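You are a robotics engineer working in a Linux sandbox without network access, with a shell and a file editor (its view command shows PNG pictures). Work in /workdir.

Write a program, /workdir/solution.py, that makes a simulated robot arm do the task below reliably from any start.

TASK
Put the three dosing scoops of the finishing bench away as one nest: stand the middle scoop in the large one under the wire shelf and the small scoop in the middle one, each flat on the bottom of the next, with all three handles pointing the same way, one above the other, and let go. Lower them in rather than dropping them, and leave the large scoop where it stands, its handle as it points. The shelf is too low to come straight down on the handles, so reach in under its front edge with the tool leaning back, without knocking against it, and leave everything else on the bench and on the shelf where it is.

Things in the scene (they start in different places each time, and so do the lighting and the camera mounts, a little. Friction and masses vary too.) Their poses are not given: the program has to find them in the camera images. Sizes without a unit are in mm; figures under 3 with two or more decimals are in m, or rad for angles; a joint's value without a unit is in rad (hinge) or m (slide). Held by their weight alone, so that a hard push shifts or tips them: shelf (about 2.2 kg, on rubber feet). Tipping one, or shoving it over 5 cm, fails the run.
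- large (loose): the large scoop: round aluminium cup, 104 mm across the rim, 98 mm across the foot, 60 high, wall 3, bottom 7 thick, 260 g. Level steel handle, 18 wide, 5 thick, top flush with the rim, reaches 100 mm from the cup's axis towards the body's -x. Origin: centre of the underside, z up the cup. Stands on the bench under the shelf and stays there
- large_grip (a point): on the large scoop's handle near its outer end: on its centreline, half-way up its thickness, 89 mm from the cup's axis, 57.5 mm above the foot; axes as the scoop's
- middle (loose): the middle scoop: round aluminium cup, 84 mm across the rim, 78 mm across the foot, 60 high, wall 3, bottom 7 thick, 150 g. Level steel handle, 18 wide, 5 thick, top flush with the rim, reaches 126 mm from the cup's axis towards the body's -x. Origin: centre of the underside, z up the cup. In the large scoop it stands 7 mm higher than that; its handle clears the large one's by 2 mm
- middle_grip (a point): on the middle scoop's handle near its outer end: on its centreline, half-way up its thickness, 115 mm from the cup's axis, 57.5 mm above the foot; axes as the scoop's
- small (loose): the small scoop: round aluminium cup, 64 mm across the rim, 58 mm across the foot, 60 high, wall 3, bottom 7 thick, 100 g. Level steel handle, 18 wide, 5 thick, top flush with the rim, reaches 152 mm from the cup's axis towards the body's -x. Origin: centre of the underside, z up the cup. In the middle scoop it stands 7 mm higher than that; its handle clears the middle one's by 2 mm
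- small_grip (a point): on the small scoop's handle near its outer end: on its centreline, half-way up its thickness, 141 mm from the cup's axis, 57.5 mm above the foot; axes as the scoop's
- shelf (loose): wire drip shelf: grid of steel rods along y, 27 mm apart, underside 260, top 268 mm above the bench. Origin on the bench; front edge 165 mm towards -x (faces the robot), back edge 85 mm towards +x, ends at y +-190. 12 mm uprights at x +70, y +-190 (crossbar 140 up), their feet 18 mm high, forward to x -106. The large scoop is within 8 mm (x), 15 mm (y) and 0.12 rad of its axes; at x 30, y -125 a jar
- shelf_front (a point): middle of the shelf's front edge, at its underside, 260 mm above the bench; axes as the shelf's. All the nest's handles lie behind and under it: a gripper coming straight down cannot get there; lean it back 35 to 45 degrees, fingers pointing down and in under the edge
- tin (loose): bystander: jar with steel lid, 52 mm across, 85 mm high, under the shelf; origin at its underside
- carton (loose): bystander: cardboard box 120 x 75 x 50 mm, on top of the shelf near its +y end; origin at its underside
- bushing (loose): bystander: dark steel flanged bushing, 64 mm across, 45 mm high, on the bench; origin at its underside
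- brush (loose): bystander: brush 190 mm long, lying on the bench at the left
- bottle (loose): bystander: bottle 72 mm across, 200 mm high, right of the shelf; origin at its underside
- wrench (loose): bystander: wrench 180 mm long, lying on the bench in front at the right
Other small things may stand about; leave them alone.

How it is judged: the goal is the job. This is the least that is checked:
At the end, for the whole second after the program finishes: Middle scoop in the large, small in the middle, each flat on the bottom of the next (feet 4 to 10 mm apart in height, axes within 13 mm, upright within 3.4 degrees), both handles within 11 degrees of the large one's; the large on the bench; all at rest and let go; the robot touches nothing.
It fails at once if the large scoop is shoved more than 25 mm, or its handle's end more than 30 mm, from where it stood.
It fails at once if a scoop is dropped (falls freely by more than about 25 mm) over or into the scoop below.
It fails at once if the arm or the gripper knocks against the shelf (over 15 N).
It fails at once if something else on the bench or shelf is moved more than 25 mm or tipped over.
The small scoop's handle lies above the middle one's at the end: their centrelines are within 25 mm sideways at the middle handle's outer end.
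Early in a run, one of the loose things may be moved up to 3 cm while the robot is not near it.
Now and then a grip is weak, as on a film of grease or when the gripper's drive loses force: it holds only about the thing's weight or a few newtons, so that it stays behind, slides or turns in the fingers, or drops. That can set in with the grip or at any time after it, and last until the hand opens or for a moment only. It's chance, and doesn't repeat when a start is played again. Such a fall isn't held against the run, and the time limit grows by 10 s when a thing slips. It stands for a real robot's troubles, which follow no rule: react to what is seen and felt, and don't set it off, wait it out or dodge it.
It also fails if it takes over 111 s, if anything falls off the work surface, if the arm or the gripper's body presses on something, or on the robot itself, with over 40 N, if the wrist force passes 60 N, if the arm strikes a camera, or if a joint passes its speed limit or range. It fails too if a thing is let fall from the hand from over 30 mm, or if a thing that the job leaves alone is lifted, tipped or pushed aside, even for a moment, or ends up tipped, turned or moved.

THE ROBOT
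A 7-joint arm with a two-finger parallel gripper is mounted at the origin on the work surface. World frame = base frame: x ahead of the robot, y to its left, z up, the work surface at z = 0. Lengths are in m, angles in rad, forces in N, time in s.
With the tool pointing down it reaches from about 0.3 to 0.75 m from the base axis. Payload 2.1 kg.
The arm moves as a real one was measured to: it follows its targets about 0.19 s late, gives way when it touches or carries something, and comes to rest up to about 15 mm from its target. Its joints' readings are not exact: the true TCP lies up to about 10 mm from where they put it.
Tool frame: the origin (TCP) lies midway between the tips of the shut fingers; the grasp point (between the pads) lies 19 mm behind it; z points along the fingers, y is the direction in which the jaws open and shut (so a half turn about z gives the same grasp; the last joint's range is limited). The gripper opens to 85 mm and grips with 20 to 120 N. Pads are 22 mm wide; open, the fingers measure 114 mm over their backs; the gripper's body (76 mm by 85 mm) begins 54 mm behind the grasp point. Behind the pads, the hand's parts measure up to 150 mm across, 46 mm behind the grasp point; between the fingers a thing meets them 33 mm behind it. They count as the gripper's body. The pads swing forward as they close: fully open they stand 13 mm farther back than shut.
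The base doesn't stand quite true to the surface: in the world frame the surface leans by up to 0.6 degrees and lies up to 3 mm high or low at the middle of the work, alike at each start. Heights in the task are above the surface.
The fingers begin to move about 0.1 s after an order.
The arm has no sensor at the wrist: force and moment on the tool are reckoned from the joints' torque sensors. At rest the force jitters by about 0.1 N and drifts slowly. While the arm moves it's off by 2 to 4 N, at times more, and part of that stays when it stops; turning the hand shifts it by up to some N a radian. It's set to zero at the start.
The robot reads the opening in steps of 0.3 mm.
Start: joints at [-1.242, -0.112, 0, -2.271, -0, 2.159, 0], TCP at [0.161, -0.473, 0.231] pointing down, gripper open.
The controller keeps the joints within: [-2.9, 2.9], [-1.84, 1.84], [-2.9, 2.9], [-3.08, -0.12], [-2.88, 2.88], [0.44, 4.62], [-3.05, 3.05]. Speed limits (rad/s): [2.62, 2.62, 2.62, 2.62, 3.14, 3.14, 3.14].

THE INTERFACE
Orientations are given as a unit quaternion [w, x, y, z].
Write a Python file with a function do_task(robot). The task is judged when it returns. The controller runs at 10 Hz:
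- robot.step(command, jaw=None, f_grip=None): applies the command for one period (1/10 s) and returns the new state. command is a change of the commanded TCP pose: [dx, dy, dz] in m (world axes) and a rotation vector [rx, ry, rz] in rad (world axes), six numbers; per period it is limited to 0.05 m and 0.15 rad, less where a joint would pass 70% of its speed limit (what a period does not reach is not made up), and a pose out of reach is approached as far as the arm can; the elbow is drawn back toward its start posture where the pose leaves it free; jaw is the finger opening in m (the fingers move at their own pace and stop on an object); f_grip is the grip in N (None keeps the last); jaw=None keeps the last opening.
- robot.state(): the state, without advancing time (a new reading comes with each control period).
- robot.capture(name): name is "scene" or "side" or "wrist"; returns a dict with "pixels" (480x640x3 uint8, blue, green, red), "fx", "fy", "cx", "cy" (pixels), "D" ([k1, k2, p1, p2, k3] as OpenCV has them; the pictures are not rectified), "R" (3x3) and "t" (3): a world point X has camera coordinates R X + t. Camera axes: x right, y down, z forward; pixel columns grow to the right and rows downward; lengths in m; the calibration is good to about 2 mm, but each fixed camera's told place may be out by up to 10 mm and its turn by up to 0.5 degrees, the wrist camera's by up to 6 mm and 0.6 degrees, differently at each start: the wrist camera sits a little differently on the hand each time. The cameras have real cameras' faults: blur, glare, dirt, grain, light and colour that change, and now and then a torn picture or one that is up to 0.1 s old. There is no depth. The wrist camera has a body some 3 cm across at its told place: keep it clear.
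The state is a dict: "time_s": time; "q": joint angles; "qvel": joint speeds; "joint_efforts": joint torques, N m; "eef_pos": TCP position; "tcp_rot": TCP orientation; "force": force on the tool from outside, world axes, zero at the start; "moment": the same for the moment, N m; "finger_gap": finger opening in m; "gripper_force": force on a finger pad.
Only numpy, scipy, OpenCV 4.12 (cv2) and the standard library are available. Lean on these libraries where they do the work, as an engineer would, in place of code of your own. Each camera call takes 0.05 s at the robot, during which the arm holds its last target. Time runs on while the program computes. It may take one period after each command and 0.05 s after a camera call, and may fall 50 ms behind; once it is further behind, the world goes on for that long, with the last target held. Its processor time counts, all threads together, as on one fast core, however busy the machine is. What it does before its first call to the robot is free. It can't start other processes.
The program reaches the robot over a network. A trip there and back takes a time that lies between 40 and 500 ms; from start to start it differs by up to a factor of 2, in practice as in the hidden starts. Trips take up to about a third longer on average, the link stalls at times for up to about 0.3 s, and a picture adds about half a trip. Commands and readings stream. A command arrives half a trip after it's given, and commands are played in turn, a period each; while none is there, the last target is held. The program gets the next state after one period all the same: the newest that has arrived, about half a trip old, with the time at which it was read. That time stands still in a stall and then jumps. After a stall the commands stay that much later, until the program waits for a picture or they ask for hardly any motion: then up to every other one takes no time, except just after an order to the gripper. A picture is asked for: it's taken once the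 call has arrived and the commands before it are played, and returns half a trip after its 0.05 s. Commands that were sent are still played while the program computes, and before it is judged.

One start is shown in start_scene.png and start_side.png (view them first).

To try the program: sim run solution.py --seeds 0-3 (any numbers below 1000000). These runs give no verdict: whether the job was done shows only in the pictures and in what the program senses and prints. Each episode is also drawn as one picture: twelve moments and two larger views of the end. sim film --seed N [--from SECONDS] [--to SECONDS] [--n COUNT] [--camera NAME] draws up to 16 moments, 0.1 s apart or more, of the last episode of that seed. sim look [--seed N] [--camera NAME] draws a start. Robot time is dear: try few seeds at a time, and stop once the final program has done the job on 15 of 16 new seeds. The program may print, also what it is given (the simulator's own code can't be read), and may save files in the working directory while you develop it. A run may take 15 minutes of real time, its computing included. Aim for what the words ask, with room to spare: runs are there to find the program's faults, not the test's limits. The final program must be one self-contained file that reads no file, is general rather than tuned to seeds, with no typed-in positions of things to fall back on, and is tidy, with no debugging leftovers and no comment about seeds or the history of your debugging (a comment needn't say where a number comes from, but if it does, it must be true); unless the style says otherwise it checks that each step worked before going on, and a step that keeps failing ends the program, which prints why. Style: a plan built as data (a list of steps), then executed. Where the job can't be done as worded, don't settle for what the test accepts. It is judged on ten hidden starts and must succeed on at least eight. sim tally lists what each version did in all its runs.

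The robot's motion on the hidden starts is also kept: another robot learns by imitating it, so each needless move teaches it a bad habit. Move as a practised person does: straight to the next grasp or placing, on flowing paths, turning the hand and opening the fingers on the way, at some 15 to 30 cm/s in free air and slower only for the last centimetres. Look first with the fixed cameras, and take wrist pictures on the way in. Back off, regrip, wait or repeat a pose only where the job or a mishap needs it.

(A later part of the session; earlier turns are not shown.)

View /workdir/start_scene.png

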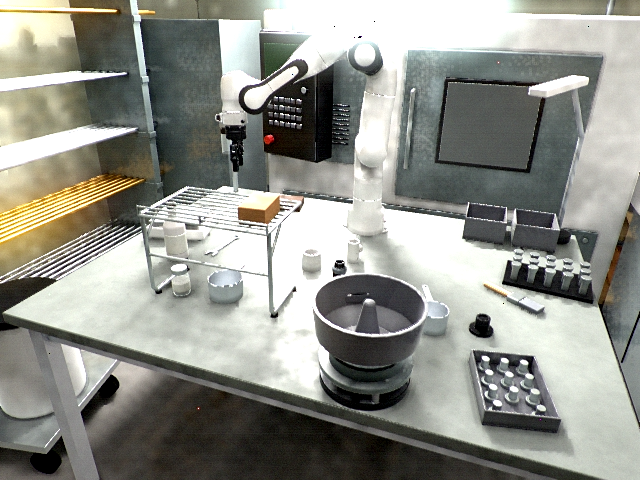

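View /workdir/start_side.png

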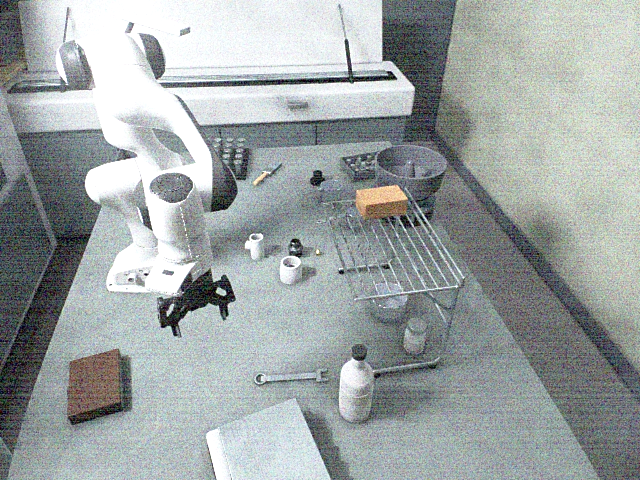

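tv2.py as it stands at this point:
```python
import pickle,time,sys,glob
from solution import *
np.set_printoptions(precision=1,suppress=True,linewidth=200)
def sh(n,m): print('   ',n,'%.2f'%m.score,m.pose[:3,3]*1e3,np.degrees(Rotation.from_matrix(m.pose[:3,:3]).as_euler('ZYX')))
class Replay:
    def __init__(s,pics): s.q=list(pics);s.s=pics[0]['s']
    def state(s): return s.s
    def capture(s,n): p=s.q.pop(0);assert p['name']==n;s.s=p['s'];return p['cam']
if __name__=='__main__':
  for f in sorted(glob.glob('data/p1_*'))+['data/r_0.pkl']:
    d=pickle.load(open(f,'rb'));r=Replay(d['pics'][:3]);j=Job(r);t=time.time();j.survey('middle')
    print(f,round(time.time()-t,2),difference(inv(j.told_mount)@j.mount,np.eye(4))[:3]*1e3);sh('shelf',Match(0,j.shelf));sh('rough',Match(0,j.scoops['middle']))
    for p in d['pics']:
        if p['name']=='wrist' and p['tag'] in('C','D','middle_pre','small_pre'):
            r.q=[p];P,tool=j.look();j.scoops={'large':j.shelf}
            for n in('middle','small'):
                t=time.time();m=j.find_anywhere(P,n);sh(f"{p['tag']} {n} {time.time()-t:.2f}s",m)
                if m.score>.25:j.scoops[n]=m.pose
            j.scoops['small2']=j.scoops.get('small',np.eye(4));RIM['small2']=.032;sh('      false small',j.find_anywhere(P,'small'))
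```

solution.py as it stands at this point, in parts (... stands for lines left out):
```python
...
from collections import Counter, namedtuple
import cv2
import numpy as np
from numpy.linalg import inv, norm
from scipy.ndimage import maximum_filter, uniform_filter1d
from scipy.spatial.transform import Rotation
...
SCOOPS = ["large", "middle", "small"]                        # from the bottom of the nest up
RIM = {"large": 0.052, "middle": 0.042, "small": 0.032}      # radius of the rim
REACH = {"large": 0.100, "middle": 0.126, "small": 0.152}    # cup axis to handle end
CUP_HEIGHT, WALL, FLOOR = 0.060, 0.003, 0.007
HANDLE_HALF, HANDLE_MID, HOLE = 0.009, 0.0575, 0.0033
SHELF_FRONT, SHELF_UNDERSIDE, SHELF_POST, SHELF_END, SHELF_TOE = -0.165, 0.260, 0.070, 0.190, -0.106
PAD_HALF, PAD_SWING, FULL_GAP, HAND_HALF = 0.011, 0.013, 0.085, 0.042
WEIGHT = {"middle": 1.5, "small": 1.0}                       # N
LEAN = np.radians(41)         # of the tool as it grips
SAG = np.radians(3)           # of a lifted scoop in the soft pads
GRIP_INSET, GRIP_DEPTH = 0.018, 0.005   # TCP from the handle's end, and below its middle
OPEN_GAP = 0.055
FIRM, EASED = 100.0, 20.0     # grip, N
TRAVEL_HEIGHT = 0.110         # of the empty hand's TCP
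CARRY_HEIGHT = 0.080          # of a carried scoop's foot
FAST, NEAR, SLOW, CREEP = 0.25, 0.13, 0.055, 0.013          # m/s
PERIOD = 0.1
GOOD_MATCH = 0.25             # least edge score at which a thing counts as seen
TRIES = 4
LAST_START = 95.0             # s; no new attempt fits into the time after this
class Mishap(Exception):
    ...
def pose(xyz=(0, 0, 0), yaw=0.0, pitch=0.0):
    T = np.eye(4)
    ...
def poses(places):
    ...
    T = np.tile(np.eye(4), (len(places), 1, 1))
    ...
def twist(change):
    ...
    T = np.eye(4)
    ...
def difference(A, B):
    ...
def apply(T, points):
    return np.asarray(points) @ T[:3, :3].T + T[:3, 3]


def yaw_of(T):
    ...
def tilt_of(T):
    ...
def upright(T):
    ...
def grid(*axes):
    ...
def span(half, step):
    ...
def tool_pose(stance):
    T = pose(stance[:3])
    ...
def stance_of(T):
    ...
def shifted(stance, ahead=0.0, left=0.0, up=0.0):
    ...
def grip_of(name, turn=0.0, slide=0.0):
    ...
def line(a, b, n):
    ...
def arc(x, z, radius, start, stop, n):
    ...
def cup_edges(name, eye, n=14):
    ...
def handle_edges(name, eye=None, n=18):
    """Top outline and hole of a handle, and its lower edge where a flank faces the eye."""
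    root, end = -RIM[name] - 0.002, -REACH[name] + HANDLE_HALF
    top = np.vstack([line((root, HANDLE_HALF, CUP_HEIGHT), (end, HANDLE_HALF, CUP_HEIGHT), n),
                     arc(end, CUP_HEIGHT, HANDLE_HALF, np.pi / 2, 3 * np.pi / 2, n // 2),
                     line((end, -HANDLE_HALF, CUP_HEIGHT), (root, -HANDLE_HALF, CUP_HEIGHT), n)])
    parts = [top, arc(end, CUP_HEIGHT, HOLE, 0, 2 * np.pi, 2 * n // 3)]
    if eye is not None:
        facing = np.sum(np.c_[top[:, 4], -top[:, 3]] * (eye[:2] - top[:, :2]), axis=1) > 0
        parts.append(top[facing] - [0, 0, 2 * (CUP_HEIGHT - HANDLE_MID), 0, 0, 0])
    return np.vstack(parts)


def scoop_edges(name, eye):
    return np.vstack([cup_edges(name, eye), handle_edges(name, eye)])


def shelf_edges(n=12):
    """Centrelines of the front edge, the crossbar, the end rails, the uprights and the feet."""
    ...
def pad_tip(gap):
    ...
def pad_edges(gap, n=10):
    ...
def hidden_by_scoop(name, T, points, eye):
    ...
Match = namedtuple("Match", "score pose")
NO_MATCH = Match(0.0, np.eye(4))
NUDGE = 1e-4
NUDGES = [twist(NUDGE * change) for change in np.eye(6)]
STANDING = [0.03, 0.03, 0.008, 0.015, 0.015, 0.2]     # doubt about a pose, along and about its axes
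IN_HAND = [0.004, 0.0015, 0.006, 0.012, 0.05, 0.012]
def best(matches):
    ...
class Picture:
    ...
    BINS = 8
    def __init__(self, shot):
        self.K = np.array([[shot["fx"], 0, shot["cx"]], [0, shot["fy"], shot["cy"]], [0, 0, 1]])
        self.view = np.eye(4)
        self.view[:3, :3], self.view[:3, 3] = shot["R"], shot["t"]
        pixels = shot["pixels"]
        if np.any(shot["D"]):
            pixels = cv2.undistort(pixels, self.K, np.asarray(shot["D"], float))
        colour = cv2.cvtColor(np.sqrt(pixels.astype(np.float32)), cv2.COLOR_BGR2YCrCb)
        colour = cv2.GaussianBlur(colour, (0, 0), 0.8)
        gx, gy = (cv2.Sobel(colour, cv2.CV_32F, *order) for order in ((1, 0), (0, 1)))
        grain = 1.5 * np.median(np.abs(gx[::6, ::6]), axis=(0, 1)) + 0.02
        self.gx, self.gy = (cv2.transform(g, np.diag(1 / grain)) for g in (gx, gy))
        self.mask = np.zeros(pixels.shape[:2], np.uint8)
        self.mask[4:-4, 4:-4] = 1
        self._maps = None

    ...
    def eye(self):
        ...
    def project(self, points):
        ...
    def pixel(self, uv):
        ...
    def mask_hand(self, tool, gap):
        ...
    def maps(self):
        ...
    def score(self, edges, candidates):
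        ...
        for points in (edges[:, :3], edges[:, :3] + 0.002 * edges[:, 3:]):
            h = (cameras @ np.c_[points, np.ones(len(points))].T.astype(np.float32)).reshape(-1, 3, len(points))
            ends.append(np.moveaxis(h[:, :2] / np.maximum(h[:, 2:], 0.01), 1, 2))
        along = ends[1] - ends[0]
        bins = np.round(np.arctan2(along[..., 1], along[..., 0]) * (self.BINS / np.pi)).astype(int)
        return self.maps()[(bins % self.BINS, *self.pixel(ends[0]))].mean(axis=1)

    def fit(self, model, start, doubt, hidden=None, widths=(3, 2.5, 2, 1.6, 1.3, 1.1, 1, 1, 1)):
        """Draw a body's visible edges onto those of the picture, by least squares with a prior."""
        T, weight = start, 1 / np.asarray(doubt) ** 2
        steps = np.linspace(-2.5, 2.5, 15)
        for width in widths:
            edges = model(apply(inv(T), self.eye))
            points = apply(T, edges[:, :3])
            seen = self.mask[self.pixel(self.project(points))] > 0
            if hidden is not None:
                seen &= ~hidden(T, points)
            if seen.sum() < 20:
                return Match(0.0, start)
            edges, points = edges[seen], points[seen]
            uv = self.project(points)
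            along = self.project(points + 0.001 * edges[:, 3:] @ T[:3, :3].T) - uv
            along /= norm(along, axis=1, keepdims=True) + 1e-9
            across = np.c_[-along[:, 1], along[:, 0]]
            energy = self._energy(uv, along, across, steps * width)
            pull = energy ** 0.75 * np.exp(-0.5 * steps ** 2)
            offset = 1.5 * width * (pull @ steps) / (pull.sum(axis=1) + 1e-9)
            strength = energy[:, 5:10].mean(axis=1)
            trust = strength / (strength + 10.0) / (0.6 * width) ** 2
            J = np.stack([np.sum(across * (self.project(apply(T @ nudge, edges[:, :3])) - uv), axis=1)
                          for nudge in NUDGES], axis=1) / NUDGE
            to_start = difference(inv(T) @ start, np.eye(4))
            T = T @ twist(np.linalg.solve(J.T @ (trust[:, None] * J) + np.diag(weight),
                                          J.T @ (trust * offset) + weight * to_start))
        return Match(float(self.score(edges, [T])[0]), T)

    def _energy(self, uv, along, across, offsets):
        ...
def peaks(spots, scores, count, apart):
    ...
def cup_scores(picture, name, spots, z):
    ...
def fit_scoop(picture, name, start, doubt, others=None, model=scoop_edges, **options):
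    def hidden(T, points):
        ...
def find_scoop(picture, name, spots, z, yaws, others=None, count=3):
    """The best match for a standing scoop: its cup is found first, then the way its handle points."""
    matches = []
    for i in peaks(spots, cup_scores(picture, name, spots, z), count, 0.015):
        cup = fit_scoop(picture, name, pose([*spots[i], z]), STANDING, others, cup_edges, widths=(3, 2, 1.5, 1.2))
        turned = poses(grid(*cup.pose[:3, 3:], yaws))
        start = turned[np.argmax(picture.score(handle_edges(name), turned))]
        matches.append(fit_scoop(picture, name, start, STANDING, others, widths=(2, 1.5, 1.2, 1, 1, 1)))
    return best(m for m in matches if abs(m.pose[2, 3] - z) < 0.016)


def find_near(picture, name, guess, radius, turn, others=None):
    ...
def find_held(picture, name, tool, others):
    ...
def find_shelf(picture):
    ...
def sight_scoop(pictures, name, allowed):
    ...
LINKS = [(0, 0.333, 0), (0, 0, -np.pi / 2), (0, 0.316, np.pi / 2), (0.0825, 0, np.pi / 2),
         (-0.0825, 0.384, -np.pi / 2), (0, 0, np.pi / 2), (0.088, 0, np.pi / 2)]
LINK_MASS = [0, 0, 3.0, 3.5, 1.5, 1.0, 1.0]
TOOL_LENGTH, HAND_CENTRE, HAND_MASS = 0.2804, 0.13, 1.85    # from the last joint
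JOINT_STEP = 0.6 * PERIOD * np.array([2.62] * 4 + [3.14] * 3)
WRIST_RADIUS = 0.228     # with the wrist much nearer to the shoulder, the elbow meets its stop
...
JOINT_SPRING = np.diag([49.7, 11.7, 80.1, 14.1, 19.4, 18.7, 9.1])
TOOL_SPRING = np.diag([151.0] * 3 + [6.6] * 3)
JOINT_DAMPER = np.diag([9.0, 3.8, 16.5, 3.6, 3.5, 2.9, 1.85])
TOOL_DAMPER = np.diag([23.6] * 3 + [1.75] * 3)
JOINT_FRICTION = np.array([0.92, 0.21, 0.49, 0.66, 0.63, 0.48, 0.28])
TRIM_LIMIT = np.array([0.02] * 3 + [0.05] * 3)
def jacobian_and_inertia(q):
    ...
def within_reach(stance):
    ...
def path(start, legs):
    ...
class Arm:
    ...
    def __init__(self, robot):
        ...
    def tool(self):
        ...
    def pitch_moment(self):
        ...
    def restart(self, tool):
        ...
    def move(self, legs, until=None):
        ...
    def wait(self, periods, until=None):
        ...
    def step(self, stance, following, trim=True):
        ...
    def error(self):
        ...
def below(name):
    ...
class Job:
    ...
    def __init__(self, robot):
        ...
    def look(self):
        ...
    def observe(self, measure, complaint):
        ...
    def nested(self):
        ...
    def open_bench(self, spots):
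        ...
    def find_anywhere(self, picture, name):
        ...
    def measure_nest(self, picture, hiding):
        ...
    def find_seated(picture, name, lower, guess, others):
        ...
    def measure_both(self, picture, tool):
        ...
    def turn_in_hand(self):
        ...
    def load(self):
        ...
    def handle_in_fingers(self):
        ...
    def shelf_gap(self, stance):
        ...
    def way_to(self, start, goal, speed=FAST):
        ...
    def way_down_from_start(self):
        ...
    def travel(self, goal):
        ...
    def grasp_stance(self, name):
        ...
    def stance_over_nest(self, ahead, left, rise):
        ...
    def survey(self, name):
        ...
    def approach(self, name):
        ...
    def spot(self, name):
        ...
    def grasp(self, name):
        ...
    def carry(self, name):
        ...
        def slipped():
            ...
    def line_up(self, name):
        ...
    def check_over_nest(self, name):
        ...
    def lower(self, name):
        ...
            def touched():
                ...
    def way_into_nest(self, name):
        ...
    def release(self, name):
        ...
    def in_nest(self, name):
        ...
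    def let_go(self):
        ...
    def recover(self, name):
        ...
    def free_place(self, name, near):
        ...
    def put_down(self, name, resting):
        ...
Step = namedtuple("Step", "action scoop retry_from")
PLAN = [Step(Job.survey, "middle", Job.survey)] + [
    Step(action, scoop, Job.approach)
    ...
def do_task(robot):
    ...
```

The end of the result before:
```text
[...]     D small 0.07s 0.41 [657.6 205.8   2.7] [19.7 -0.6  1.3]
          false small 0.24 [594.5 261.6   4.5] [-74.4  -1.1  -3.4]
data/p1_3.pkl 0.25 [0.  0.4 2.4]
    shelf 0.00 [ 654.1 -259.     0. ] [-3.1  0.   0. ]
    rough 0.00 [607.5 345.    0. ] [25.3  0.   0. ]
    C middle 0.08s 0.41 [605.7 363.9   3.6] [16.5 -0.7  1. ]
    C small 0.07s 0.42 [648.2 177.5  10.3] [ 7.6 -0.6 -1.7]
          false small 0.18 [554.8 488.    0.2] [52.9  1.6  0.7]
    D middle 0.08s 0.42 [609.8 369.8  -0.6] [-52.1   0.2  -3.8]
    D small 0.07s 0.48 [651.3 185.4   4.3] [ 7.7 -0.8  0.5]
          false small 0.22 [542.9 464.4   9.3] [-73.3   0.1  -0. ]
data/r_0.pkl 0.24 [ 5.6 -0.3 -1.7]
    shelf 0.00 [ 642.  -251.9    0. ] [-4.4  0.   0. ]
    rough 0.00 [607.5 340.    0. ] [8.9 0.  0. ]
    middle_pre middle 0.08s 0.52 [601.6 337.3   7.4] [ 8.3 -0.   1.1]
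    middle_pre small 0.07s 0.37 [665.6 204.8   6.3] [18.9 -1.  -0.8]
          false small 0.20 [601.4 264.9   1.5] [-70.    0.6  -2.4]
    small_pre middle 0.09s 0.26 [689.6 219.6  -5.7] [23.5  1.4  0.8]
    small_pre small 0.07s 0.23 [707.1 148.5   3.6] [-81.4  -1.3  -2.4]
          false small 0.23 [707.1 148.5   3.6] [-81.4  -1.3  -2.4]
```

```bash
cd /workdir; python3 - <<'E'
s=open('solution.py').read()
s=s.replace('''def scoop_edges(name, eye):''','''def hole_edges(name, n=12):
    return arc(-REACH[name] + HANDLE_HALF, CUP_HEIGHT, HOLE, 0, 2 * np.pi, n)


def scoop_edges(name, eye):''')
s=s.replace("parts = [top, arc(end, CUP_HEIGHT, HOLE, 0, 2 * np.pi, 2 * n // 3)]","parts = [top, hole_edges(name)]")
s=s.replace('''        start = turned[np.argmax(picture.score(handle_edges(name), turned))]
''','''        holes = picture.darkness(apply(turned, [-REACH[name] + HANDLE_HALF, 0, CUP_HEIGHT]))
        start = turned[np.argmax(picture.score(handle_edges(name), turned) + 0.4 * holes)]
''')
s=s.replace("    return np.asarray(points) @ T[:3, :3].T + T[:3, 3]",'''    """Several points moved by one pose, or one point moved by several."""
    return np.asarray(points) @ np.swapaxes(T[..., :3, :3], -1, -2) + T[..., :3, 3]''')
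s=s.replace('''        self.mask = np.zeros(''','''        self.brightness = colour[..., 0] / grain[0]
        self.mask = np.zeros(''')
s=s.replace('''    def fit(self''','''    def darkness(self, points):
        """How clearly there is a small dark spot, such as a handle's hole, near each of the points."""
        spots = cv2.morphologyEx(self.brightness, cv2.MORPH_BLACKHAT, np.ones((13, 13), np.uint8))
        streaks = cv2.morphologyEx(spots, cv2.MORPH_OPEN, np.ones((1, 15), np.uint8))
        depth = (cv2.dilate(spots - streaks, np.ones((5, 5), np.uint8)) * self.mask)[self.pixel(self.project(points))]
        return depth / (depth + 3.0)

    def fit(self''')
open('solution.py','w').write(s)
E
cat > tv3.py <<'E'
from tv2 import *
for f in sorted(glob.glob('data/p1_*')):
    d=pickle.load(open(f,'rb'));r=Replay(d['pics'][:3]);j=Job(r);j.survey('middle')
    for p in d['pics']:
        if p['name']=='wrist' and p['tag'] in('C','D','E'):
            r.q=[p];P,tool=j.look();j.scoops={'large':j.shelf}
            for n in('middle','small'):
                t=time.time();m=j.find_anywhere(P,n);T=m.pose
                tu=poses(grid(*T[:3,3:],span(1.2,.02)));h=P.darkness(apply(tu,[-REACH[n]+.009,0,.06]));e=P.score(handle_edges(n),tu);i=np.argmax(e+.4*h);far=abs(np.arange(len(e))-i)>8
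                sh(f"{p['tag']} {n} {time.time()-t:.2f}s e {e[i]:.2f} h {h[i]:.2f} best {(e+.4*h)[i]:.2f} 2nd {(e+.4*h)[far].max():.2f}",m)
E
python3 tv3.py
```

```text
    C middle 0.12s e 0.25 h 0.78 best 0.56 2nd 0.34 0.38 [604.8 323.7   4.7] [16.9 -0.8  0.1]
    C small 0.09s e 0.39 h 0.70 best 0.67 2nd 0.23 0.44 [628.9 161.    6.8] [ 8.6 -1.2  1.6]
    D middle 0.11s e 0.24 h 0.72 best 0.53 2nd 0.34 0.40 [606.4 328.9   2.1] [17.6 -0.8  0.2]
    D small 0.10s e 0.28 h 0.70 best 0.55 2nd 0.34 0.41 [625.3 165.2   4.5] [ 9.  -0.9  0.5]
    E middle 0.11s e 0.26 h 0.64 best 0.52 2nd 0.47 0.39 [602.5 328.3   6.9] [17.5 -1.3  0.6]
    E small 0.09s e 0.27 h 0.73 best 0.56 2nd 0.25 0.44 [630.1 165.5   3.5] [ 9.1 -1.1  0.4]
    C middle 0.12s e 0.36 h 0.76 best 0.66 2nd 0.36 0.50 [601.3 330.4  -3. ] [ 3.9 -2.1 -1.3]
    C small 0.12s e 0.44 h 0.52 best 0.65 2nd 0.20 0.53 [634.7 175.4   6.2] [12.  -0.5  0.5]
    D middle 0.13s e 0.39 h 0.78 best 0.70 2nd 0.65 0.56 [594.6 330.9   0.4] [ 4.7 -1.6 -0.8]
    D small 0.11s e 0.30 h 0.30 best 0.42 2nd 0.39 0.48 [631.6 179.8   3.9] [12.7 -1.4  0.3]
    E middle 0.12s e 0.32 h 0.87 best 0.67 2nd 0.63 0.40 [587.4 330.3   5.8] [-64.5  -0.1  -0.4]
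    E small 0.10s e 0.22 h 0.34 best 0.36 2nd 0.29 0.50 [634.7 180.7   5.8] [12.6 -1.8  0. ]
    C middle 0.11s e 0.36 h 0.85 best 0.71 2nd 0.45 0.53 [606.1 339.1   2. ] [ 7.7 -1.6  0.6]
    C small 0.10s e 0.36 h 0.74 best 0.66 2nd 0.26 0.48 [654.8 199.5  10.1] [19.5 -0.6  0.2]
    D middle 0.11s e 0.45 h 0.77 best 0.76 2nd 0.57 0.52 [602.3 340.8   1. ] [ 8.6 -0.8 -0.2]
    D small 0.09s e 0.32 h 0.75 best 0.62 2nd 0.41 0.41 [657.6 205.8   2.7] [19.7 -0.6  1.3]
    E middle 0.10s e 0.29 h 0.84 best 0.62 2nd 0.56 0.39 [598.2 340.9   8.7] [-49.1  -0.5   1.4]
    E small 0.09s e 0.14 h 0.63 best 0.40 2nd 0.38 0.30 [682.9 214.   -3.4] [-59.2  -0.9  -0.4]
    C middle 0.11s e 0.37 h 0.76 best 0.67 2nd 0.51 0.41 [605.7 363.9   3.6] [16.5 -0.7  1. ]
    C small 0.09s e 0.40 h 0.78 best 0.72 2nd 0.20 0.42 [648.2 177.5  10.3] [ 7.6 -0.6 -1.7]
    D middle 0.11s e 0.44 h 0.77 best 0.74 2nd 0.66 0.42 [609.8 369.8  -0.6] [-52.1   0.2  -3.8]
    D small 0.10s e 0.39 h 0.70 best 0.67 2nd 0.28 0.48 [651.3 185.4   4.3] [ 7.7 -0.8  0.5]
    E middle 0.12s e 0.23 h 0.80 best 0.55 2nd 0.54 0.36 [603.  367.4   5.6] [16.7 -0.9 -0.1]
    E small 0.10s e 0.28 h 0.67 best 0.55 2nd 0.24 0.16 [642.4 183.6   8. ] [21.7  0.6  1.2]
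```

```bash
cd /workdir; cat > tv3.py <<'E'
from tv2 import *
R=[]
for f in sorted(glob.glob('data/p1_*')):
    d=pickle.load(open(f,'rb'));r=Replay(d['pics'][:3]);j=Job(r);j.survey('middle');tr={}
    for p in d['pics']:
        if p['name']=='wrist' and p['tag'] in('C','D','E'):
            r.q=[p];P,tool=j.look();j.scoops={'large':j.shelf}
            for n in('middle','small'):
                if p['tag']=='C': tr[n]=j.find_anywhere(P,n).pose
                T=find_near(P,n,tr[n],.015,.05).pose;y=span(1.2,.02)
                tu=poses(grid(*T[:3,3:],y));h=P.darkness(apply(tu,[-REACH[n]+.009,0,.06]));E=handle_edges(n)
                parts=np.array([P.score(E[a:b],tu) for a,b in((0,18),(18,27),(27,45),(45,57))]);e=P.score(E,tu)
                near=abs(y-yaw_of(tr[n]))<.1
                c=np.maximum(parts,0)+.03
                row=[]
                for s in(e,e+.4*h,np.exp(np.log(c).mean(0)),parts.mean(0),parts.min(0)+e,np.exp(np.log(c).mean(0))*h,e*h,c[3]*h*np.sqrt(c[0]*c[2])): row.append(s[near].max()/s[~near].max())
                print(f[-5],p['tag'],n,np.array(row).round(2).tolist(),y[~near][(e+.4*h)[~near].argmax()].round(2));R.append(row)
print((np.array(R)<1).sum(0),np.sort(R,0)[:3].round(2).tolist())
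E
python3 tv3.py
```

```text
0 C middle [2.119999885559082, 1.659999966621399, 2.0299999713897705, 1.6100000143051147, 3.369999885559082, 3.5, 3.890000104904175, 9.289999961853027] -0.42
0 C small [2.5199999809265137, 2.7899999618530273, 2.190000057220459, 2.059999942779541, 3.309999942779541, 7.980000019073486, 10.15999984741211, 19.1299991607666] 0.3
0 D middle [0.9100000262260437, 1.5499999523162842, 0.949999988079071, 0.9200000166893005, 0.8199999928474426, 3.5999999046325684, 3.450000047683716, 2.6500000953674316] -1.04
0 D small [1.3799999952316284, 1.6299999952316284, 1.0800000429153442, 1.149999976158142, 1.2799999713897705, 2.9000000953674316, 3.690000057220459, 3.8399999141693115] 1.04
0 E middle [1.350000023841858, 1.100000023841858, 1.059999942779541, 1.149999976158142, 1.0800000429153442, 0.9800000190734863, 1.2400000095367432, 0.75] -0.8
0 E small [1.409999966621399, 2.2200000286102295, 1.1200000047683716, 1.100000023841858, 1.440000057220459, 3.9600000381469727, 5.369999885559082, 6.730000019073486] -0.38
1 C middle [2.950000047683716, 1.7599999904632568, 2.380000114440918, 2.5, 3.2799999713897705, 3.5799999237060547, 5.409999847412109, 9.84000015258789] 0.18
1 C small [3.549999952316284, 1.9299999475479126, 2.559999942779541, 2.740000009536743, 4.190000057220459, 3.8499999046325684, 4.460000038146973, 12.609999656677246] 0.36
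1 D middle [1.2799999713897705, 1.0800000429153442, 1.0299999713897705, 1.190000057220459, 0.9200000166893005, 0.8199999928474426, 1.149999976158142, 0.8700000047683716] -1.1
1 D small [1.5499999523162842, 1.059999942779541, 1.149999976158142, 1.2400000095367432, 1.440000057220459, 0.7300000190734863, 0.9200000166893005, 0.6899999976158142] -1.0
1 E middle [1.0700000524520874, 0.699999988079071, 0.9599999785423279, 1.0199999809265137, 0.9900000095367432, 0.4300000071525574, 0.5, 0.4300000071525574] -1.04
1 E small [1.1299999952316284, 1.2599999904632568, 0.8999999761581421, 0.8399999737739563, 1.0499999523162842, 1.149999976158142, 1.7400000095367432, 0.7699999809265137] -1.02
2 C middle [1.6299999952316284, 1.559999942779541, 1.5099999904632568, 1.6100000143051147, 1.5099999904632568, 2.369999885559082, 2.740000009536743, 3.240000009536743] -1.2
2 C small [1.899999976158142, 2.0399999618530273, 1.7100000381469727, 1.659999966621399, 1.9600000381469727, 7.809999942779541, 8.119999885559082, 9.619999885559082] 0.48
2 D middle [1.2999999523162842, 1.3200000524520874, 1.2699999809265137, 1.2999999523162842, 1.2400000095367432, 1.7100000381469727, 1.75, 1.5700000524520874] -0.94
2 D small [1.2899999618530273, 1.5399999618530273, 1.1699999570846558, 1.1799999475479126, 1.25, 2.259999990463257, 2.700000047683716, 2.609999895095825] 0.06
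2 E middle [0.9100000262260437, 0.7200000286102295, 0.7300000190734863, 0.800000011920929, 0.75, 0.4399999976158142, 0.4099999964237213, 0.23999999463558197] -0.8
2 E small [0.699999988079071, 1.100000023841858, 0.6000000238418579, 0.5699999928474426, 0.6299999952316284, 1.0399999618530273, 1.2100000381469727, 0.4099999964237213] -0.92
3 C middle [1.3300000429153442, 1.2200000286102295, 1.2799999713897705, 1.2100000381469727, 1.7200000286102295, 1.4600000381469727, 1.5299999713897705, 2.490000009536743] -0.88
3 C small [11.789999961853027, 3.569999933242798, 7.46999979019165, 14.029999732971191, 21.15999984741211, 13.680000305175781, 37.15999984741211, 79.16999816894531] -0.96
3 D middle [0.9100000262260437, 0.7400000095367432, 0.7400000095367432, 0.8199999928474426, 0.6899999976158142, 0.4000000059604645, 0.49000000953674316, 0.28999999165534973] -0.76
3 D small [3.630000114440918, 2.4200000762939453, 2.869999885559082, 2.799999952316284, 4.0, 4.75, 6.019999980926514, 7.849999904632568] -0.18
3 E middle [1.1399999856948853, 0.9900000095367432, 1.399999976158142, 1.2899999618530273, 1.5700000524520874, 1.3899999856948853, 1.0199999809265137, 0.8899999856948853] -0.66
3 E small [2.6500000953674316, 0.7599999904632568, 1.399999976158142, 2.009999990463257, 1.9800000190734863, 0.6399999856948853, 0.6200000047683716, 0.15000000596046448] 0.38
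[ 4  5  6  5  6  7  5 10] [[0.699999988079071, 0.699999988079071, 0.6000000238418579, 0.5699999928474426, 0.6299999952316284, 0.4000000059604645, 0.4099999964237213, 0.15000000596046448], [0.9100000262260437, 0.7200000286102295, 0.7300000190734863, 0.800000011920929, 0.6899999976158142, 0.4300000071525574, 0.49000000953674316, 0.23999999463558197], [0.9100000262260437, 0.7400000095367432, 0.7400000095367432, 0.8199999928474426, 0.75, 0.4399999976158142, 0.5, 0.28999999165534973]]
```

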